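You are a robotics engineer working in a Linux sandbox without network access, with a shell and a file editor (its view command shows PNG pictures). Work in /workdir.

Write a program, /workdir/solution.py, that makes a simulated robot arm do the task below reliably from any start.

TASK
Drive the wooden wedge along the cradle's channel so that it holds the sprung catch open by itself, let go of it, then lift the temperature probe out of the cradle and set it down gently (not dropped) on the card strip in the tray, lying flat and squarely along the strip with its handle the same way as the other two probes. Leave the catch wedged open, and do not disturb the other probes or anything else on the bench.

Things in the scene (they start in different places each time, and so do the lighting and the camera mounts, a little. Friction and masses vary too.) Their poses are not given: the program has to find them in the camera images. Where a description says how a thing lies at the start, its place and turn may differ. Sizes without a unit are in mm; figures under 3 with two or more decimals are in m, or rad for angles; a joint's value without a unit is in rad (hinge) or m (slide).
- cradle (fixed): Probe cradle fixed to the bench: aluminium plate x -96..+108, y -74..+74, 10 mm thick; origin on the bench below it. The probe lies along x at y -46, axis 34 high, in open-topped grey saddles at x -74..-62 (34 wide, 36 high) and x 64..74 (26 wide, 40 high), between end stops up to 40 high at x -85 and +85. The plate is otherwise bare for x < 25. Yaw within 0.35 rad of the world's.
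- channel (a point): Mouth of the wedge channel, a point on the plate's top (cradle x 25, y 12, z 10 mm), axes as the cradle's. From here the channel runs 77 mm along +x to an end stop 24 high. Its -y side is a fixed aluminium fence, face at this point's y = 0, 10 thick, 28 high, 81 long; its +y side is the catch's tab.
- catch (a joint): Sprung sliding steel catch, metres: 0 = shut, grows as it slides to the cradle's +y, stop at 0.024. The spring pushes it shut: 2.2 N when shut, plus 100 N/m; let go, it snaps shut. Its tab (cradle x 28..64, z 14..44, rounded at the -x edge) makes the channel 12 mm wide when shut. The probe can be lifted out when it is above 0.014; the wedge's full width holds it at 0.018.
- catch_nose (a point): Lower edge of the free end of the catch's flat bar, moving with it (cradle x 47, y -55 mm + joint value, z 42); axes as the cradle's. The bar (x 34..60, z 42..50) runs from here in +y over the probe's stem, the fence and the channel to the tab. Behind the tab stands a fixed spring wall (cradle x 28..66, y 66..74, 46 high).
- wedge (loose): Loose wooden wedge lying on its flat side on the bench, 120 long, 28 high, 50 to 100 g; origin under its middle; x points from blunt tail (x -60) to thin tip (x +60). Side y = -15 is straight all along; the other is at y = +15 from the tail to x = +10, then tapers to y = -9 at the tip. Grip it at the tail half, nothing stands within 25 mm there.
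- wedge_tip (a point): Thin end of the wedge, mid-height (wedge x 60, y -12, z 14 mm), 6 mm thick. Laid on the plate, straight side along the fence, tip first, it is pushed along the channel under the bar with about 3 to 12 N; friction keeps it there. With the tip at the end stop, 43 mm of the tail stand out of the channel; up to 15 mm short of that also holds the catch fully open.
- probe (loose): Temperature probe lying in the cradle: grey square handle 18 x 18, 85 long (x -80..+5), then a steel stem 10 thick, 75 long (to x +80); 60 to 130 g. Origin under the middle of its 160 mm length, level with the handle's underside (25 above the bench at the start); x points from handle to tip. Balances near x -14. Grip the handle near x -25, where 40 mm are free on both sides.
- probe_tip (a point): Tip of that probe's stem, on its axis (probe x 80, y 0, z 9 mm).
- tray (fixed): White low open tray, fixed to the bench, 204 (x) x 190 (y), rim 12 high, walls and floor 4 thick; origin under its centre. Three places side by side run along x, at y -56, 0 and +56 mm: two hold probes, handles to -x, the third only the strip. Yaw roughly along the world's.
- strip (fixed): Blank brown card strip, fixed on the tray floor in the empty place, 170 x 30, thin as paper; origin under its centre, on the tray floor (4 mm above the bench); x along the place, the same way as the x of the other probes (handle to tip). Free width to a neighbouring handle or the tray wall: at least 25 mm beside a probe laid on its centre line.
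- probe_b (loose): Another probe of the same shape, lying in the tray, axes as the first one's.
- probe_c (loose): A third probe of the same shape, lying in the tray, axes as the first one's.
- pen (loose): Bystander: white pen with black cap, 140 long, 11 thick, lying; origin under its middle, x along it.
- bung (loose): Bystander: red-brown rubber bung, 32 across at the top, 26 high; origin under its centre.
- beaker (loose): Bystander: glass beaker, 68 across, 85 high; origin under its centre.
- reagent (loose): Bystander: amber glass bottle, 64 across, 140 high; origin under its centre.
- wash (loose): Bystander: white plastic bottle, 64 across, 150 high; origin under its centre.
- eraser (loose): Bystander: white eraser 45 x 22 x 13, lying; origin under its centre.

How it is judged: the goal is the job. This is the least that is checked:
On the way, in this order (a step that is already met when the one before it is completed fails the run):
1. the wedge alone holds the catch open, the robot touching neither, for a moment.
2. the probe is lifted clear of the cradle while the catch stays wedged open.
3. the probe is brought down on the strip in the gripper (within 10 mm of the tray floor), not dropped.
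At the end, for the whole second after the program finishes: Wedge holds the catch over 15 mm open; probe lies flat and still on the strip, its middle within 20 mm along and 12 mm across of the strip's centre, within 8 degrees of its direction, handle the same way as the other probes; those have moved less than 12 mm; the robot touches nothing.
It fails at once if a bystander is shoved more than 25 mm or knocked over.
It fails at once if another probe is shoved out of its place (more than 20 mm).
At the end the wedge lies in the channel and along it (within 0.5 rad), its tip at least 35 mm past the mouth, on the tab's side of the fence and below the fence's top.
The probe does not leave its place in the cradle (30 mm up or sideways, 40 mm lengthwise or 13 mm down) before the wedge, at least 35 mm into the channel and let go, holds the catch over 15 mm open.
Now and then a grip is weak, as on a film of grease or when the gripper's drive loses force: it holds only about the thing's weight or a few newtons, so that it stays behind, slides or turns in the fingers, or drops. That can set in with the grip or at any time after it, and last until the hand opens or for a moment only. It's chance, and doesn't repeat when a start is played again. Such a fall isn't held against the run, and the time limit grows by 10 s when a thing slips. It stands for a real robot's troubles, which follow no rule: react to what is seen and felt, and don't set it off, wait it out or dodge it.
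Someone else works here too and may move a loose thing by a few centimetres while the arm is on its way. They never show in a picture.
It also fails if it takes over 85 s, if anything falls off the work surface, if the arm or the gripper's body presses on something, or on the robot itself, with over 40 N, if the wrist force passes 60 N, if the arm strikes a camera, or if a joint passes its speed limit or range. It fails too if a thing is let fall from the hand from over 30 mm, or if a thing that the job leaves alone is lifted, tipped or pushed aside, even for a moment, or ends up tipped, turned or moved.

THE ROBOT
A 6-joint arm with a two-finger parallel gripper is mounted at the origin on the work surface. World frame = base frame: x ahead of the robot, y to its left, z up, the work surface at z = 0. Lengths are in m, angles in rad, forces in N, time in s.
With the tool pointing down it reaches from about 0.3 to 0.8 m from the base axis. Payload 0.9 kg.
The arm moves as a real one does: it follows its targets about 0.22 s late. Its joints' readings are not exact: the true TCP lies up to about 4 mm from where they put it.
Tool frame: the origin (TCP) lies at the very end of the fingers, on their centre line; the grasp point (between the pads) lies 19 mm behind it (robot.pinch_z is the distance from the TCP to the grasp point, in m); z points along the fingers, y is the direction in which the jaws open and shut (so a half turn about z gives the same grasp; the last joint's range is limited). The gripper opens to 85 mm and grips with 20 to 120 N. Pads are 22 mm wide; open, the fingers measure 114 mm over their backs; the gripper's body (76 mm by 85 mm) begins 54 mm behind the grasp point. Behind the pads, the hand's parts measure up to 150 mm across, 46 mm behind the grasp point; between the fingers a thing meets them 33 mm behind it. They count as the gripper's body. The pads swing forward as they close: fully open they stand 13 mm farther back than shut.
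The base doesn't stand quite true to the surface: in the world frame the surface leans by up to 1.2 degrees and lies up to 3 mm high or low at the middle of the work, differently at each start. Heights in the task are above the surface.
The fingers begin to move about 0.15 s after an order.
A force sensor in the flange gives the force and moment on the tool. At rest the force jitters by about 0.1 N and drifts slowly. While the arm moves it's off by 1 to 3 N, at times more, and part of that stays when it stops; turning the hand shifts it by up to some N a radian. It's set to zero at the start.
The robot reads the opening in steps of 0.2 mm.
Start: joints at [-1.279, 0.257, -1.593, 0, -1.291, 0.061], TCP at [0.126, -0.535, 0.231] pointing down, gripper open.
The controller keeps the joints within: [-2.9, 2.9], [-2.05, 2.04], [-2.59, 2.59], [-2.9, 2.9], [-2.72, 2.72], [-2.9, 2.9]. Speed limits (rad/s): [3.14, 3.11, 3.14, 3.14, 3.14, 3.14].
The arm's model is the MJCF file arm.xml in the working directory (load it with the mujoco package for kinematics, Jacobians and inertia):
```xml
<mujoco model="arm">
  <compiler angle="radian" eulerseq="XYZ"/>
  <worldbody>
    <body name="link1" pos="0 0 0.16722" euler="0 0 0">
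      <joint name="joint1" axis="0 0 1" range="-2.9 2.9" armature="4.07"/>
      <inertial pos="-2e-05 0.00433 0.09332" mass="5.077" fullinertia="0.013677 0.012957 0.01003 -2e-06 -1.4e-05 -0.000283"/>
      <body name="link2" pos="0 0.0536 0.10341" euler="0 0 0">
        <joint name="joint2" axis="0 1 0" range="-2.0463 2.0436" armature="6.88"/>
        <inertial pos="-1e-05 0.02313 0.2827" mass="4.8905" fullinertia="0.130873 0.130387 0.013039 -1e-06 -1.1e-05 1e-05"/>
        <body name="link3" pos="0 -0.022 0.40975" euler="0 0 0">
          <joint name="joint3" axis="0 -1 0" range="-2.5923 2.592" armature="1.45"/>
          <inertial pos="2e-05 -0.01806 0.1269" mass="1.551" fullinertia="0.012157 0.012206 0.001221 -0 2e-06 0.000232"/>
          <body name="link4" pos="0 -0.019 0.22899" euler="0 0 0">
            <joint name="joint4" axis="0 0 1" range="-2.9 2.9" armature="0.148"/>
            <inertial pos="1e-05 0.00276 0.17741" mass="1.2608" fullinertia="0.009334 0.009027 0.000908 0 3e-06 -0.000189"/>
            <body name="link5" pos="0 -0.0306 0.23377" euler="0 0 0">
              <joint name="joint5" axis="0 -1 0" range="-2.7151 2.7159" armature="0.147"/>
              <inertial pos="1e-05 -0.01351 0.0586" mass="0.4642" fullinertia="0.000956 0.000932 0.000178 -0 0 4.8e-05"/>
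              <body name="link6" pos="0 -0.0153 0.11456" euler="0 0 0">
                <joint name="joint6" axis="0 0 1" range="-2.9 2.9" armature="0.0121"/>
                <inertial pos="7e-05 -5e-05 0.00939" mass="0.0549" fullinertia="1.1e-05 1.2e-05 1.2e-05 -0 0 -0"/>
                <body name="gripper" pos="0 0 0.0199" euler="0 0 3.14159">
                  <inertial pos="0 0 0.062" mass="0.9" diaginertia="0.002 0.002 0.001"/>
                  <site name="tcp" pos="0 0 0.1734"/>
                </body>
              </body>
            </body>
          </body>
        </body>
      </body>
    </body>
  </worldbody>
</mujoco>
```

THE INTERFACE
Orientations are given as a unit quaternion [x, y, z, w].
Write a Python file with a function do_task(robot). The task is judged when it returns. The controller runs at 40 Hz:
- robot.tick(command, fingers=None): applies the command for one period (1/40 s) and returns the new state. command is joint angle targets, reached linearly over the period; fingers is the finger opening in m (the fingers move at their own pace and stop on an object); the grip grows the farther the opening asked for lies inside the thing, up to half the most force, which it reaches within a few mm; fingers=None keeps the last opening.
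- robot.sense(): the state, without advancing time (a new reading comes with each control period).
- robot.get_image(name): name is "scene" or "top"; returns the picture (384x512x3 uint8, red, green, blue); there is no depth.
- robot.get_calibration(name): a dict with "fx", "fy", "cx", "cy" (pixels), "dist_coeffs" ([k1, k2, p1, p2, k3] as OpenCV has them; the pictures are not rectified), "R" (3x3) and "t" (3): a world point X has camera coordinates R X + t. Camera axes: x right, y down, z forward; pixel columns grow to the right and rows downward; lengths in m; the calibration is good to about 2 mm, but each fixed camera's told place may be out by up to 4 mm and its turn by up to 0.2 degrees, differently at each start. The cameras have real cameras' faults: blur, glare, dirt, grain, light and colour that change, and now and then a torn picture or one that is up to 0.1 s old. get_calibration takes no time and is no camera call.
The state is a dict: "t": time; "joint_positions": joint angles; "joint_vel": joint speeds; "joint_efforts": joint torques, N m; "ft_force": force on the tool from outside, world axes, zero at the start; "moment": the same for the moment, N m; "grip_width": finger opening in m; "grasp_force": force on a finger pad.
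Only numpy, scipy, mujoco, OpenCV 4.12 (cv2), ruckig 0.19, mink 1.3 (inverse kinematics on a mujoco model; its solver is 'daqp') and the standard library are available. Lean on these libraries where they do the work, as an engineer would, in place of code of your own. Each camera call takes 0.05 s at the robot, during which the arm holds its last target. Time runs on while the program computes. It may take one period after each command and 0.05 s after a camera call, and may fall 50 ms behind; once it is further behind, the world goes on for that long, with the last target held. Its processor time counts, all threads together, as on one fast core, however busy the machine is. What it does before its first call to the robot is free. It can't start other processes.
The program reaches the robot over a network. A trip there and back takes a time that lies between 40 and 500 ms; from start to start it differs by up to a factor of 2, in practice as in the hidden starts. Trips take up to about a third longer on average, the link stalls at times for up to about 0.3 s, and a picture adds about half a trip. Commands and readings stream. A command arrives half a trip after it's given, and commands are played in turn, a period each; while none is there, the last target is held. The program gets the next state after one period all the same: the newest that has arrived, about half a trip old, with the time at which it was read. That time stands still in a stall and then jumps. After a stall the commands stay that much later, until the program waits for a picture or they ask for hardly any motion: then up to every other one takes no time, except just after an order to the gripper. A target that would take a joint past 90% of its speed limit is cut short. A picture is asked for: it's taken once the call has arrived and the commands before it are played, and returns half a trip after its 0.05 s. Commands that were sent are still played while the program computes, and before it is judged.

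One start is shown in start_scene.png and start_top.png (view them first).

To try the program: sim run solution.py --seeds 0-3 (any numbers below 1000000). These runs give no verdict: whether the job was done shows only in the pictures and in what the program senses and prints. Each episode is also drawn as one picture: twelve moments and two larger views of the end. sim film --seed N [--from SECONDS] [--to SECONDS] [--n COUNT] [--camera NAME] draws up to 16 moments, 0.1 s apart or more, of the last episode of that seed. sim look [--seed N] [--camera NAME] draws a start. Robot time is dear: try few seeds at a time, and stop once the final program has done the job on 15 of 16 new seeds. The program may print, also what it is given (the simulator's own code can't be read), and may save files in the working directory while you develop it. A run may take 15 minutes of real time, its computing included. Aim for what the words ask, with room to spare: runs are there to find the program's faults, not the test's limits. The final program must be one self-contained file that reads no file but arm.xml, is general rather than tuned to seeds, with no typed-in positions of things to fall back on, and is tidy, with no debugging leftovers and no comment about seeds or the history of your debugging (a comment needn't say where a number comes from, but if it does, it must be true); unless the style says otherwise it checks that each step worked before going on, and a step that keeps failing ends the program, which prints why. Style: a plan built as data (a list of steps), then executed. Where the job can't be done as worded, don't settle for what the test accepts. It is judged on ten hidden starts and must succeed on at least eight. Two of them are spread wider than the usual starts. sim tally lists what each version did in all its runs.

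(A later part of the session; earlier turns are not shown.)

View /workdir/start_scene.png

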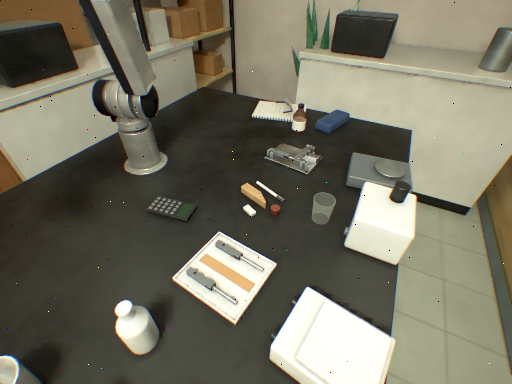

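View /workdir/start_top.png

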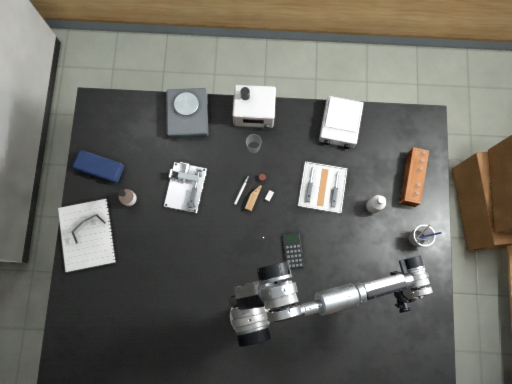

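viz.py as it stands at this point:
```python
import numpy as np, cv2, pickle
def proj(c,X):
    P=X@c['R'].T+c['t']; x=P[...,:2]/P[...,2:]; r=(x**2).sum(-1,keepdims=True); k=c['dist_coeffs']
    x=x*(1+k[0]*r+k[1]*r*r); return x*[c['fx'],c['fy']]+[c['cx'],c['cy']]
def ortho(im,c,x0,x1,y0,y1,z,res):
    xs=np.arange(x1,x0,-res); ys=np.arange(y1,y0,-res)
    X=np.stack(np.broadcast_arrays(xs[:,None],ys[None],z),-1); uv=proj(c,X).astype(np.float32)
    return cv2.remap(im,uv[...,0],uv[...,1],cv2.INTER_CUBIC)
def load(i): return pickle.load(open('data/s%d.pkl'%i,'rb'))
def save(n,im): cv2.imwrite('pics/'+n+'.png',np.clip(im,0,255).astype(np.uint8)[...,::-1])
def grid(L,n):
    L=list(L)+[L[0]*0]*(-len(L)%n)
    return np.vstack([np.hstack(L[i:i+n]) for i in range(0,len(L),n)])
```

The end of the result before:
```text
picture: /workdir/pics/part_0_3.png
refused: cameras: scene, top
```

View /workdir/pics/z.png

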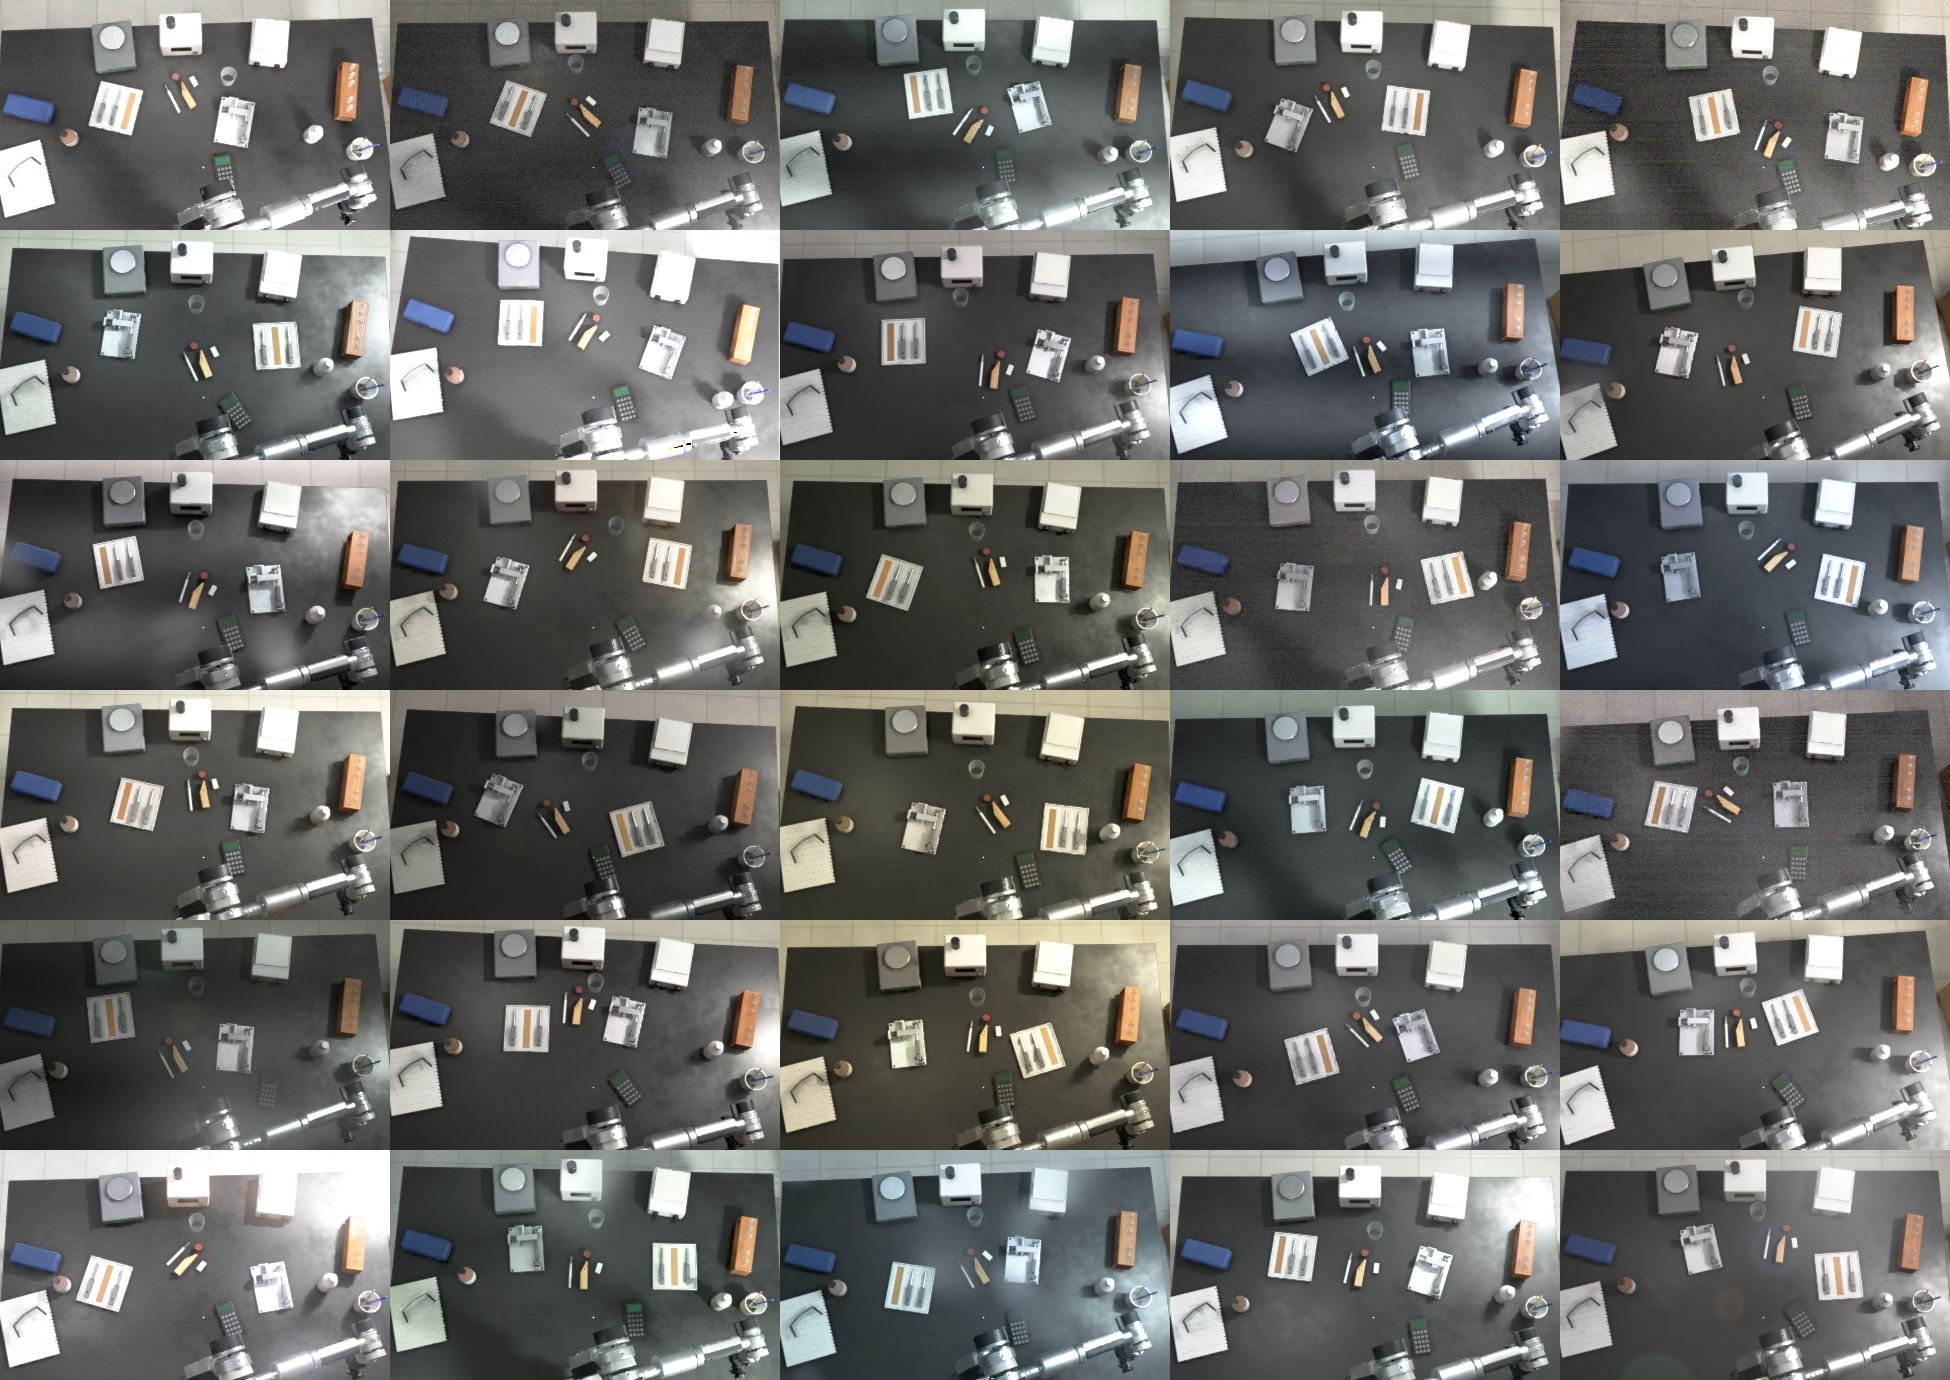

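```bash
cd /workdir; mkdir -p src; cat > src/a_vision.py <<'E'
"""Wedge a sprung catch open, then move the probe from its cradle to the strip in the tray.

Things are found by matching rendered shapes to both cameras' pictures. What the cameras cannot
resolve (the last millimetres to the plate, the fence and the tray floor) is found by touch.
The job itself is the list PLAN at the end of the file.
"""
from collections import Counter, namedtuple

import cv2
import mujoco
import numpy as np
from scipy.optimize import least_squares
from scipy.sparse import coo_matrix
from scipy.sparse.csgraph import dijkstra

cv2.setNumThreads(1)

MM = 1e-3
DT = 1 / 40
UP = np.array([0.0, 0.0, 1.0])


class StepFailed(Exception):
    """A step did not do what it should; the plan says where to resume."""


class CannotGoOn(Exception):
    """The job cannot be finished from the present state."""


# ---------------------------------------------------------------- geometry

# A thing's origin in the world's x and y, its yaw, and its height above the bench.
Pose = namedtuple("Pose", "x y yaw h")


def rotation(vector):
    return cv2.Rodrigues(np.asarray(vector, float))[0]


def turn2d(yaw):
    return rotation(UP * yaw)[:2, :2]


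def wrap(angle, period=2 * np.pi):
    return (angle + period / 2) % period - period / 2


def offset(pose, x=0.0, y=0.0, h=0.0, yaw=0.0):
    """The pose that lies at (x, y, h, yaw) in the frame of `pose`."""
    dx, dy = turn2d(pose.yaw) @ (x, y)
    return Pose(pose.x + dx, pose.y + dy, wrap(pose.yaw + yaw), pose.h + h)


def relative(pose, frame):
    """`pose` expressed in the frame of `frame`."""
    x, y = turn2d(-frame.yaw) @ (pose.x - frame.x, pose.y - frame.y)
    return Pose(x, y, wrap(pose.yaw - frame.yaw), pose.h - frame.h)


# ---------------------------------------------------------------- shapes (given in mm)

# An upright prism over a convex, anticlockwise outline. Lower layers are painted first.
Prism = namedtuple("Prism", "outline bottom top layer")


def prism(outline, bottom, top, layer=1):
    return Prism(np.array(outline) * MM, bottom * MM, top * MM, layer)


def box(x0, x1, y0, y1, bottom, top, layer=1):
    return prism([(x0, y0), (x1, y0), (x1, y1), (x0, y1)], bottom, top, layer)


def shifted(shape, x, y, h):
    return [Prism(p.outline + (x, y), p.bottom + h, p.top + h, p.layer) for p in shape]


WEDGE_WIDTH, WEDGE_HEIGHT, WEDGE_TIP_X = 30 * MM, 28 * MM, 60 * MM
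HANDLE_WIDTH = 18 * MM
PLATE_TOP, TRAY_FLOOR = 10 * MM, 4 * MM
MOUTH_X, FENCE_Y, CHANNEL_LENGTH = 25 * MM, 12 * MM, 77 * MM
PROBE_SEAT = (0.0, -46 * MM, 25 * MM)
TRAY_PLACES = (-56 * MM, 0.0, 56 * MM)

WEDGE = [prism([(-60, -15), (60, -15), (60, -9), (10, 15), (-60, 15)], 0, 28)]
PROBE = [box(-80, 5, -9, 9, 0, 18), box(5, 80, -4.5, 4.5, 5, 13)]
STRIP = [box(-85, 85, -15, 15, 0, 0, layer=0.5)]
CATCH = [box(28, 64, 24, 32, 14, 42), box(34, 60, -55, 36, 42, 50, layer=2)]
CRADLE = [
    box(-96, 108, -74, 74, 0, 10, layer=0),                                  # plate
    box(-74, -62, -63, -29, 10, 36), box(64, 74, -59, -33, 10, 40),          # saddles
    box(-89, -83, -56, -36, 10, 40), box(83, 89, -56, -36, 10, 40),          # probe's end stops
    box(25, 106, 2, 12, 10, 38), box(102, 108, 12, 44, 10, 34),              # fence, end stop
    box(28, 66, 66, 74, 10, 46),                                             # spring wall
]
TRAY = [
    box(-102, 102, -95, 95, 0, 4, layer=0),
    box(-102, 102, -95, -91, 0, 12), box(-102, 102, 91, 95, 0, 12),
    box(-102, -98, -91, 91, 0, 12), box(98, 102, -91, 91, 0, 12),
]
LOADED_CRADLE = CRADLE + CATCH + shifted(PROBE, *PROBE_SEAT)


def loaded_tray(free_place):
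    shape = list(TRAY)
    for y in TRAY_PLACES:
        shape += shifted(STRIP if y == free_place else PROBE, 0, y, TRAY_FLOOR)
    return shape


# ---------------------------------------------------------------- cameras and bench

CAMERAS = ("top", "scene")

# The map is the part of the bench ahead of the robot; its rows run along x, its columns along y.
MAP_STEP = 4 * MM
MAP_XY = np.stack(np.meshgrid(np.arange(0.16, 0.90, MAP_STEP), np.arange(-0.64, 0.64, MAP_STEP),
                              indexing="ij"), -1)
MAP_IN_REACH = abs(np.linalg.norm(MAP_XY, axis=-1) - 0.55) < 0.27


class Rig:
    """Where the cameras and the bench surface are, as seen from the robot.

    The unknowns (each camera's shift and turn, the surface's height and lean) are fitted to
    sightings of the same points in both cameras and to what the hand has felt.
    """

    SPREAD = np.array(([2.3 * MM] * 3 + [0.002] * 3) * 2 + [2 * MM, 0.011, 0.011])
    MIDDLE = np.array([0.52, 0.0])
    PIXEL_ERROR, TOUCH_ERROR = 0.15, 1.0 * MM

    def __init__(self, robot):
        self.told = {name: robot.get_calibration(name) for name in CAMERAS}
        self.landmarks = []
        self.heights = []
        self._apply(np.zeros(len(self.SPREAD)))

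    def _apply(self, errors):
        self.turn, self.centre = {}, {}
        for name, error in zip(CAMERAS, errors[:12].reshape(2, 6)):
            told_turn = np.asarray(self.told[name]["R"])
            self.centre[name] = error[:3] - told_turn.T @ self.told[name]["t"]
            self.turn[name] = rotation(error[3:]) @ told_turn
        self.level, self.lean = errors[12], errors[13:]

    def above_bench(self, xy, h):
        xy = np.asarray(xy)
        return np.concatenate([xy, (self.level + (xy - self.MIDDLE) @ self.lean + h)[..., None]], -1)

    def point(self, pose):
        return self.above_bench(pose[:2], pose.h)

    def project(self, camera, points):
        told = self.told[camera]
        k1, k2, p1, p2, k3 = told["dist_coeffs"]
        local = (points - self.centre[camera]) @ self.turn[camera].T
        x, y = local[..., 0] / local[..., 2], local[..., 1] / local[..., 2]
        r2 = x * x + y * y
        radial = 1 + r2 * (k1 + r2 * (k2 + r2 * k3))
        u = x * radial + 2 * p1 * x * y + p2 * (r2 + 2 * x * x)
        v = y * radial + 2 * p2 * x * y + p1 * (r2 + 2 * y * y)
        return np.stack([told["fx"] * u + told["cx"], told["fy"] * v + told["cy"]], -1)

    def sample(self, camera, picture, xy, h):
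        """The picture's values at a grid of points `h` above the bench."""
        pixels = self.project(camera, self.above_bench(xy, h)).astype(np.float32)
        return cv2.remap(picture, pixels, None, cv2.INTER_LINEAR, borderMode=cv2.BORDER_REPLICATE)

    def add_landmark(self, sightings, centre_line=None):
        """Note one thing's pose per camera and, if the hand laid it, the line it was laid on."""
        pixels = {camera: self.project(camera, self.point(pose)) for camera, pose in sightings.items()}
        self.landmarks.append((next(iter(sightings.values())), pixels, centre_line))

    def add_height(self, point, h):
        """Note that a world point was felt to lie `h` above the bench."""
        self.heights.append((point, h))

    def solve(self):
        count = len(self.SPREAD)

        def residuals(unknowns):
            self._apply(unknowns[:count] * self.SPREAD)
            out = [unknowns[:count]]
            for (pose, pixels, line), shift in zip(self.landmarks, unknowns[count:].reshape(-1, 2)):
                pose = pose._replace(x=pose.x + shift[0] * MM, y=pose.y + shift[1] * MM)
                out += [(self.project(camera, self.point(pose)) - pixel) / self.PIXEL_ERROR
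                        for camera, pixel in pixels.items()]
                if line is not None:
                    out.append([relative(pose, line).y / (0.3 * self.TOUCH_ERROR)])
            out += [[(self.above_bench(point[:2], h)[2] - point[2]) / self.TOUCH_ERROR]
                    for point, h in self.heights]
            return np.concatenate(out)

        start = np.zeros(count + 2 * len(self.landmarks))
        residuals(least_squares(residuals, start, method="lm", ftol=1e-3).x)


# ---------------------------------------------------------------- finding things in pictures

SUPERSAMPLE = 4
LENS_BLUR = 0.65

# A camera's picture (float RGB) and the pixels in which the arm stands.
View = namedtuple("View", "camera picture hidden")


def blur(image, sigma):
    return cv2.GaussianBlur(image, (0, 0), sigma).reshape(image.shape)


def despeckle(picture):
    """Replace stuck pixels, which stand far out from all eight of their neighbours."""
    ring = np.ones((3, 3), np.uint8)
    ring[1, 1] = 0
    excess = cv2.max(cv2.subtract(picture, cv2.dilate(picture, ring)),
                     cv2.subtract(cv2.erode(picture, ring), picture))
    return np.where(excess > 60, cv2.medianBlur(picture, 3), picture).astype(np.float32)


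def brightness(image):
    return image @ np.full(3, 1 / 3, np.float32)


def woodiness(image):
    """High for wood and card; low for grey, white, red and green things."""
    red, green, blue = np.moveaxis(image, -1, 0)
    return np.minimum(red - blue, 2 * (green - blue))


def above_background(image):
    """A map less the slowly varying level of the bare bench."""
    small = cv2.resize(image, None, fx=0.25, fy=0.25, interpolation=cv2.INTER_AREA)
    bench = cv2.morphologyEx(small, cv2.MORPH_OPEN, np.ones((17, 17), np.uint8))
    return image - cv2.resize(blur(bench, 2), image.shape[::-1])


def fill(canvas, polygon, value):
    cv2.fillConvexPoly(canvas, np.round(polygon * 16).astype(np.int32), value, shift=4)


def footprint(shape, yaw, radius):
    """The shape seen from above, as a square patch of map reaching `radius` cells from its origin."""
    size = 2 * radius + 1
    canvas = np.zeros((size * SUPERSAMPLE,) * 2, np.float32)
    for part in shape:
        cells = part.outline @ turn2d(yaw).T / MAP_STEP + radius
        fill(canvas, (cells[:, ::-1] + 0.5) * SUPERSAMPLE - 0.5, 1.0)
    return cv2.resize(canvas, (size, size), interpolation=cv2.INTER_AREA)


def search(evidence, shape, yaws, allowed, h=0.0):
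    """The pose at which a 0..1 map is highest within the shape and lowest around it, and its score."""
    radius = int(max(np.linalg.norm(p.outline, axis=1).max() for p in shape) / MAP_STEP) + 5
    best, best_score = None, -np.inf
    for yaw in yaws:
        inside = footprint(shape, yaw, radius)
        around = cv2.dilate(inside, cv2.getStructuringElement(cv2.MORPH_ELLIPSE, (7, 7))) - inside
        scores = cv2.filter2D(evidence, -1, inside / inside.sum() - around / around.sum())
        _, score, _, (column, row) = cv2.minMaxLoc(scores, allowed.astype(np.uint8))
        if score > best_score:
            best, best_score = Pose(*MAP_XY[row, column], wrap(yaw), h), score
    return best, best_score


def near(pose, distance):
    return np.linalg.norm(MAP_XY - pose[:2], axis=-1) < distance


def within(pose, part, margin=0.0, xy=MAP_XY):
    """Which points lie over a box-shaped part of the thing at `pose`."""
    local = (np.asarray(xy) - pose[:2]) @ turn2d(pose.yaw)
    return np.all((local > part.outline.min(0) - margin) & (local < part.outline.max(0) + margin), -1)


def visible_faces(rig, camera, shape, pose):
    """The faces turned to the camera, as pixel polygons from back to front."""
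    eye, turn = rig.centre[camera], turn2d(pose.yaw)
    placed = [(part, part.outline @ turn.T + pose[:2]) for part in shape]
    placed.sort(key=lambda item: (item[0].layer, -np.linalg.norm(item[1].mean(0) - eye[:2])))
    faces = []
    for part, xy in placed:
        low, high = (rig.project(camera, rig.above_bench(xy, pose.h + h)) for h in (part.bottom, part.top))
        for i in range(len(xy) if part.top > part.bottom else 0):
            edge, sight = xy[i] - xy[i - 1], eye[:2] - xy[i]
            if edge[1] * sight[0] > edge[0] * sight[1]:
                faces.append(np.array([low[i - 1], low[i], high[i], high[i - 1]]))
        faces.append(high)
    return faces


def coverage(faces, corner, size):
    """The share of each pixel of a window that each face covers: rows x columns x faces."""
    columns, rows = size
    labels = np.zeros((rows * SUPERSAMPLE, columns * SUPERSAMPLE), np.uint8)
    for label, face in enumerate(faces, 1):
        fill(labels, (face - corner + 0.5) * SUPERSAMPLE - 0.5, label)
    count = len(faces) + 1
    pixel = np.arange(rows * columns).reshape(rows, 1, columns, 1) * count
    bins = pixel + labels.reshape(rows, SUPERSAMPLE, columns, SUPERSAMPLE)
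    shares = np.bincount(bins.ravel(), minlength=rows * columns * count).reshape(rows, columns, count)
    return shares[..., 1:].astype(np.float32) / SUPERSAMPLE ** 2


def match_view(rig, view, shape, pose):
    """Compare the shape, each face in the colour that suits best, with one picture.

    Returns the normal equations for a step in (x, y, yaw), and the share of the picture's detail
    around the shape that the shape explains.
    """
    nothing = np.zeros((3, 3)), np.zeros(3), 0.0
    faces = visible_faces(rig, view.camera, shape, pose)
    corners = np.concatenate(faces)
    low = np.maximum(corners.min(0).astype(int) - 6, 0)
    high = np.minimum(corners.max(0).astype(int) + 8, view.hidden.shape[::-1])
    if (high - low).min() < 8:
        return nothing
    window = np.s_[low[1]:high[1], low[0]:high[0]]
    shares = coverage(faces, low, high - low)
    used = (cv2.dilate(shares.sum(-1), np.ones((5, 5), np.uint8)) > 0.5) & ~view.hidden[window]
    if used.sum() < 40:
        return nothing

    def detail(image):
        return (image - cv2.blur(image, (7, 7)).reshape(image.shape))[used].astype(float)

    shares = blur(shares, np.hypot(LENS_BLUR, 0.5))
    basis, seen = detail(shares), detail(blur(view.picture[window], 0.5))
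    weights = np.ones((len(seen), 1))
    for _ in range(2):
        weighted = (basis * weights).T
        colours = np.linalg.solve(weighted @ basis + 0.01 * np.eye(len(faces)), weighted @ seen)
        misfit = seen - basis @ colours
        squared = (misfit ** 2).mean(1, keepdims=True)
        noise = np.median(squared) + 4
        weights = 1 / (1 + squared / (9 * noise))

    # How each pixel moves with the pose, taking the shape as flat at half its height.
    square = np.array([(-1, -1), (1, -1), (1, 1), (-1, 1)], np.float32) * 0.1
    middle = pose.h + max(part.top for part in shape) / 2
    square_pixels = rig.project(view.camera, rig.above_bench(square + pose[:2], middle)) - low
    to_picture = cv2.getPerspectiveTransform(square, square_pixels.astype(np.float32))
    pixels = np.dstack(np.meshgrid(*(np.arange(n, dtype=float) for n in high - low)))
    ground = cv2.perspectiveTransform(pixels, np.linalg.inv(to_picture))
    slope_v, slope_u = np.gradient(shares @ colours, axis=(0, 1))
    columns = []
    for motion in (np.array([1, 0]), np.array([0, 1]), ground[..., ::-1] * (-1, 1)):
        flow = (cv2.perspectiveTransform(ground + MM * motion, to_picture) - pixels) / MM
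        columns.append(detail(-slope_u * flow[..., :1] - slope_v * flow[..., 1:]).ravel())
    jacobian = np.array(columns)
    weighted = jacobian * np.repeat(weights, 3) / noise
    return weighted @ jacobian.T, weighted @ misfit.ravel(), 1 - (squared.mean() + 1) / ((seen ** 2).mean() + 1)


def refine(rig, views, shape, pose):
    """Slide and turn the shape until it fits the pictures; returns the pose and the best view's match."""
    for _ in range(14):
        matrices, vectors, matches = zip(*(match_view(rig, view, shape, pose) for view in views))
        step = 1.3 * np.linalg.solve(sum(matrices) + np.eye(3), sum(vectors))
        size = np.linalg.norm(step * (1, 1, 0.06))
        pose = Pose(*(pose[:3] + step * min(1, 5 * MM / (size + 1e-9))), pose.h)
        if size < 0.15 * MM:
            break
    return pose, max(matches)


def bright_map(rig, view, h):
    """0 on the bare bench, 1 on things much brighter than it."""
    excess = above_background(rig.sample(view.camera, brightness(view.picture), MAP_XY, h))
    return np.clip(3 * excess / float(np.percentile(excess[MAP_IN_REACH], 95)) - 0.6, 0, 1)


def wood_map(rig, views, h):
    """0 on grey things, 1 on what has the colour of wood in the cameras that can see it."""
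    total, count = 0, 0
    for view in views:
        wood = blur(rig.sample(view.camera, woodiness(view.picture), MAP_XY, h), 0.7)
        wood -= np.median(wood)
        in_sight = 1 - rig.sample(view.camera, view.hidden.astype(np.float32), MAP_XY, h)
        full = max(20.0, 0.7 * float(np.percentile(wood[MAP_IN_REACH], 99.3)))
        total, count = total + np.clip(wood / full, 0, 1) * in_sight, count + in_sight
    return total / np.maximum(count, 1)


def mean_over(evidence, pose, part):
    return evidence[within(pose, part)].mean()


def find_fixtures(rig, views):
    """Rough poses of the cradle and the tray, and the tray's free place."""
    bright, wood = bright_map(rig, views[0], PLATE_TOP), wood_map(rig, views, TRAY_FLOOR)
    yaws = np.arange(-0.72, 0.73, 0.06)
    on_white = cv2.blur(bright, (25, 25)) > 0.55
    strip, strip_score = search(wood, STRIP, yaws, MAP_IN_REACH & on_white)
    place = max(TRAY_PLACES, key=lambda y: mean_over(bright, offset(strip, y=-y), TRAY[0]))
    tray, tray_score = search(bright, TRAY[:1], strip.yaw + np.arange(-2, 3) * 0.03,
                              near(offset(strip, y=-place), 25 * MM))
    cradle, cradle_score = search(bright, CRADLE[:1], yaws, MAP_IN_REACH & ~near(tray, 0.17))
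    for name, score in (("strip", strip_score), ("tray", tray_score), ("cradle", cradle_score)):
        if score < 0.25:
            raise StepFailed(f"the {name} is not to be seen")
    #D print('scores', strip_score, tray_score, cradle_score)
    return cradle, tray, place
E
cat > t1.py <<'E'
import os; os.environ['OPENBLAS_NUM_THREADS']='1'
exec(open('src/a_vision.py').read().replace('#D ',''))
import viz,time
np.set_printoptions(precision=1,suppress=True,linewidth=200)
class R:
    def __init__(s,d): s.d=d
    def get_calibration(s,n): return s.d['cal'][n]
def overlay(rig,v,shape,pose,S=4,W=90):
    c=rig.project(v.camera,rig.point(pose)).astype(int)-W//2
    im=cv2.resize(v.picture[c[1]:c[1]+W,c[0]:c[0]+W],None,fx=S,fy=S,interpolation=cv2.INTER_CUBIC).clip(0,255).astype(np.uint8)
    for f in visible_faces(rig,v.camera,shape,pose): cv2.polylines(im,[np.round(((f-c+.5)*S-.5)).astype(np.int32)],True,(255,0,0),1)
    return im
if __name__=='__main__':
  L=[];A={}
  for i in range(12):
    d=viz.load(i); rig=Rig(R(d)); t=time.time()
    views=[View(n,despeckle(d['im'][n][0]),np.zeros((384,512),bool)) for n in CAMERAS]
    cr,tr,pl=find_fixtures(rig,views)
    w,sc=search(wood_map(rig,views,.02),WEDGE,np.arange(0,6.28,.13),MAP_IN_REACH&~within(tr,TRAY[0]))
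    t1=time.time()-t
    things=[(LOADED_CRADLE,cr),(loaded_tray(pl),tr),(WEDGE,w)]
    S=[]
    for sh,p in things:
        a,_=refine(rig,views[:1],sh,p); b,_=refine(rig,views[1:],sh,a); rig.add_landmark({'top':a,'scene':b}); S.append(a)
    t2=time.time()-t; rig.solve(); t3=time.time()-t
    print(i,'wedge',round(sc,2),'t',round(t1,2),round(t2,2),round(t3,2),'plane',rig.level*1e3,np.degrees(rig.lean))
    for k,((sh,_),p) in enumerate(zip(things,S)):
        a,qa=refine(rig,views[:1],sh,p); b,qb=refine(rig,views[1:],sh,a)
        print('   ',np.array(a[:3])*[1e3,1e3,57.3],'corr',np.array(relative(a,p)[:3])*[1e3,1e3,57.3],'diff',np.array(relative(b,a)[:3])*[1e3,1e3,57.3],round(qa,2),round(qb,2))
        if i in(0,1,5,9,11): L+=[overlay(rig,v,sh,q,*[(5,72),(3,120),(8,45)][k]) for v,q in zip(views,(a,b))]
        g=np.stack(np.meshgrid(np.arange(-.125,.125,.0005),np.arange(.1,-.1,-.0005)),-1)@turn2d(a.yaw).T+a[:2]
        if k==0:
            for h in(.01,.04,.05): A.setdefault(h,[]).append(rig.sample('top',views[0].picture,g,h))
            if a.y<0:
                for h in(.01,.04,.05): A.setdefault(-h,[]).append(rig.sample('scene',views[1].picture,g,h))
  viz.save('z',viz.grid(L,6)); viz.save('y',viz.grid([np.mean(v,0) for v in A.values()],3))
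E
python t1.py
```

View /workdir/pics/z.png

View /workdir/pics/y.png

```text
scores 0.7231545448303223 0.8115037679672241 0.7501868009567261
0 wedge 0.51 t 0.32 0.45 0.46 plane 1.7977081910377997 [-1.5  0.5]
    [504.8 374.  -19.2] corr [-2.4 -3.2  0.4] diff [-0.7 -0.7  0.7] 0.78 0.63
    [ 609.3 -305.6    8.9] corr [-0.4 -1.2  0. ] diff [-3.4 -0.7  0.4] 0.88 0.67
    [502.7 -58.8 -29.9] corr [-1.5 -1.8  0.4] diff [-1.4 -1.6 -0.2] 0.89 0.85
scores 0.5283493399620056 0.8586757183074951 0.8626563549041748
1 wedge 0.54 t 0.28 0.43 0.43 plane 0.08283184089875424 [-3.1 -0.4]
    [ 468.9 -307.    17.9] corr [ 3.9 -5.7 -0.3] diff [ 3.3 -1.3  0.7] 0.77 0.36
    [495.3 333.9  -3.4] corr [ 4.3 -4.2  0.4] diff [ 3.5 -3.6  1.5] 0.9 0.72
    [439.4 -92.5   6.5] corr [ 4.3 -5.1 -0.1] diff [-1.9  5.2  5.7] 0.97 0.15
scores 0.7018603682518005 0.8378781676292419 0.7751696109771729
2 wedge 0.43 t 0.28 0.36 0.36 plane -0.03044640972890892 [0.2 0.6]
    [458.4 154.  -16.7] corr [-3.5  1.4  0. ] diff [-2.7 -1.5  0.5] 0.73 0.62
    [ 480.  -277.8  -17.9] corr [-0.9  2.2  0.1] diff [-3.3 -0.8  0.1] 0.81 0.69
    [ 446.   -69.8 -157.7] corr [ 5.4 -3.8  0.2] diff [-9.8  0.2  1.3] 0.37 0.4
scores 0.6828317046165466 0.8055010437965393 0.8247097134590149
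3 wedge 0.42 t 0.28 0.37 0.38 plane 1.0777498575993474 [-1.  -0.3]
    [ 437.7 -316.9    3.4] corr [ 8.9 -1.4  0.1] diff [-3.4 -0.6  0.8] 0.75 0.47
    [473.  345.3 -13.2] corr [5.8 0.9 0.2] diff [-1.2 -2.4  1.8] 0.85 0.81
    [ 535.5   -8.2 -160.1] corr [-4.   3.4  0.2] diff [-8.8 -0.3  5.7] 0.35 0.4
scores 0.7741106152534485 0.8201971650123596 0.7778696417808533
4 wedge 0.44 t 0.29 0.44 0.45 plane 1.0284758047294107 [-0.  -0.3]
    [531.1 279.9 -17. ] corr [-0.3 -1.6 -0. ] diff [-1.4 -0.9  0.6] 0.76 0.6
    [ 468.  -211.7  -13.2] corr [-1.1 -2.  -0.1] diff [-2.  -1.4  0.1] 0.85 0.77
    [482.2 -23.6 193.6] corr [ 6.   1.2 -0. ] diff [-8.1  0.4  0.1] 0.39 0.42
scores 0.6981428265571594 0.8094913363456726 0.8042271137237549
5 wedge 0.48 t 0.28 0.4 0.41 plane -1.006683453030331 [-0.2  0.9]
    [ 503.2 -229.1   -8.5] corr [2.3 1.9 0.1] diff [1.  0.1 0.2] 0.76 0.47
    [513.  266.8 -18.3] corr [-0.1  1.2  0.3] diff [-1.1 -0.3  0.5] 0.89 0.79
    [577.2 -21.7  15.1] corr [1.8 1.8 0.2] diff [-0.2 -0.3  0.2] 0.95 0.74
scores 0.6491190791130066 0.8817653059959412 0.744688093662262
6 wedge 0.41 t 0.29 0.36 0.37 plane 0.663482542750785 [-1.   0.1]
    [604.3 293.1  -5.1] corr [0.6 2.3 0.1] diff [ 1.1 -0.5  0.5] 0.75 0.61
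    [ 587.7 -153.    -6.8] corr [ 0.1  2.1 -0. ] diff [ 0.8 -0.2  0.3] 0.83 0.86
    [479.2  82.8  17.5] corr [ 0.9  1.9 -0. ] diff [-0.1  1.5  1.7] 0.94 0.59
scores 0.48669686913490295 0.7672711610794067 0.754243791103363
7 wedge 0.42 t 0.28 0.39 0.4 plane 0.4981512504257841 [ 1.  -0.6]
    [ 488.4 -282.8  -10.9] corr [-2.6  1.4  0.2] diff [ 2.1 -1.3 -0.7] 0.73 0.57
    [529.1 388.6  12.9] corr [-1.6  3.   0.1] diff [-1.5 -4.1 -0.3] 0.9 0.66
    [531.    2.5 188. ] corr [ 2.4 -1.9  0.2] diff [ 2.5 -5.5 -1.3] 0.39 0.41
scores 0.5892872214317322 0.8518382906913757 0.7801875472068787
8 wedge 0.55 t 0.28 0.43 0.44 plane 0.1537649281735055 [0.2 0.3]
    [511.5 243.   11.5] corr [ 3.9  1.  -0. ] diff [ 0.6  1.4 -0.3] 0.75 0.68
    [ 523.9 -369.4   -5.3] corr [3.3 1.7 0. ] diff [-0.2  0.2  0.1] 0.81 0.66
    [ 486.8 -114.1  -26. ] corr [ 2.5  3.1 -0.1] diff [ 0.7 -0.8  0.3] 0.95 0.9
scores 0.6307921409606934 0.7833124995231628 0.8211591243743896
9 wedge 0.37 t 0.28 0.39 0.4 plane 1.4287914667886257 [ 0.1 -0.4]
    [ 476.  -348.1   11.2] corr [-1.9  0.3 -0. ] diff [-0.9 -0.7 -0.2] 0.76 0.58
    [611.7 336.5  16.7] corr [-0.2 -0.2 -0. ] diff [-2.  -0.5 -0.3] 0.88 0.88
    [ 616.4   21.6 -146.4] corr [ 1.9 -0.2 -0.3] diff [-1.7  0.2 -2.4] 0.35 0.43
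scores 0.7550747394561768 0.8314831852912903 0.7534357905387878
10 wedge 0.45 t 0.28 0.42 0.43 plane 1.1719993921691905 [-2.5  0.3]
    [560.1 214.1 -13.9] corr [3.  0.2 0.4] diff [ 2.2 -0.7  1.4] 0.78 0.61
    [ 573.4 -277.7   13.6] corr [ 4.7 -1.8 -0.1] diff [ 2.  -0.4  0.6] 0.88 0.71
    [467.1 -36.8 173.5] corr [-2.1  0.1  0.5] diff [-5.2 -0.3  3.7] 0.43 0.39
scores 0.7179960012435913 0.7604793310165405 0.7104455828666687
11 wedge 0.4 t 0.28 0.41 0.42 plane 0.38892066468989633 [ 0.5 -0.5]
    [461.5 169.  -18.9] corr [ 4.6 -0.9 -0.2] diff [ 1.9 -0.8  1.9] 0.79 0.48
    [ 526.5 -349.8  -15. ] corr [ 1.4 -1.8 -0.1] diff [ 0.6 -0.4  0.4] 0.86 0.56
    [ 426.  -118.2    4.2] corr [ 3.  -3.1 -0.1] diff [-0.8 -1.7  0.1] 0.93 0.85
```

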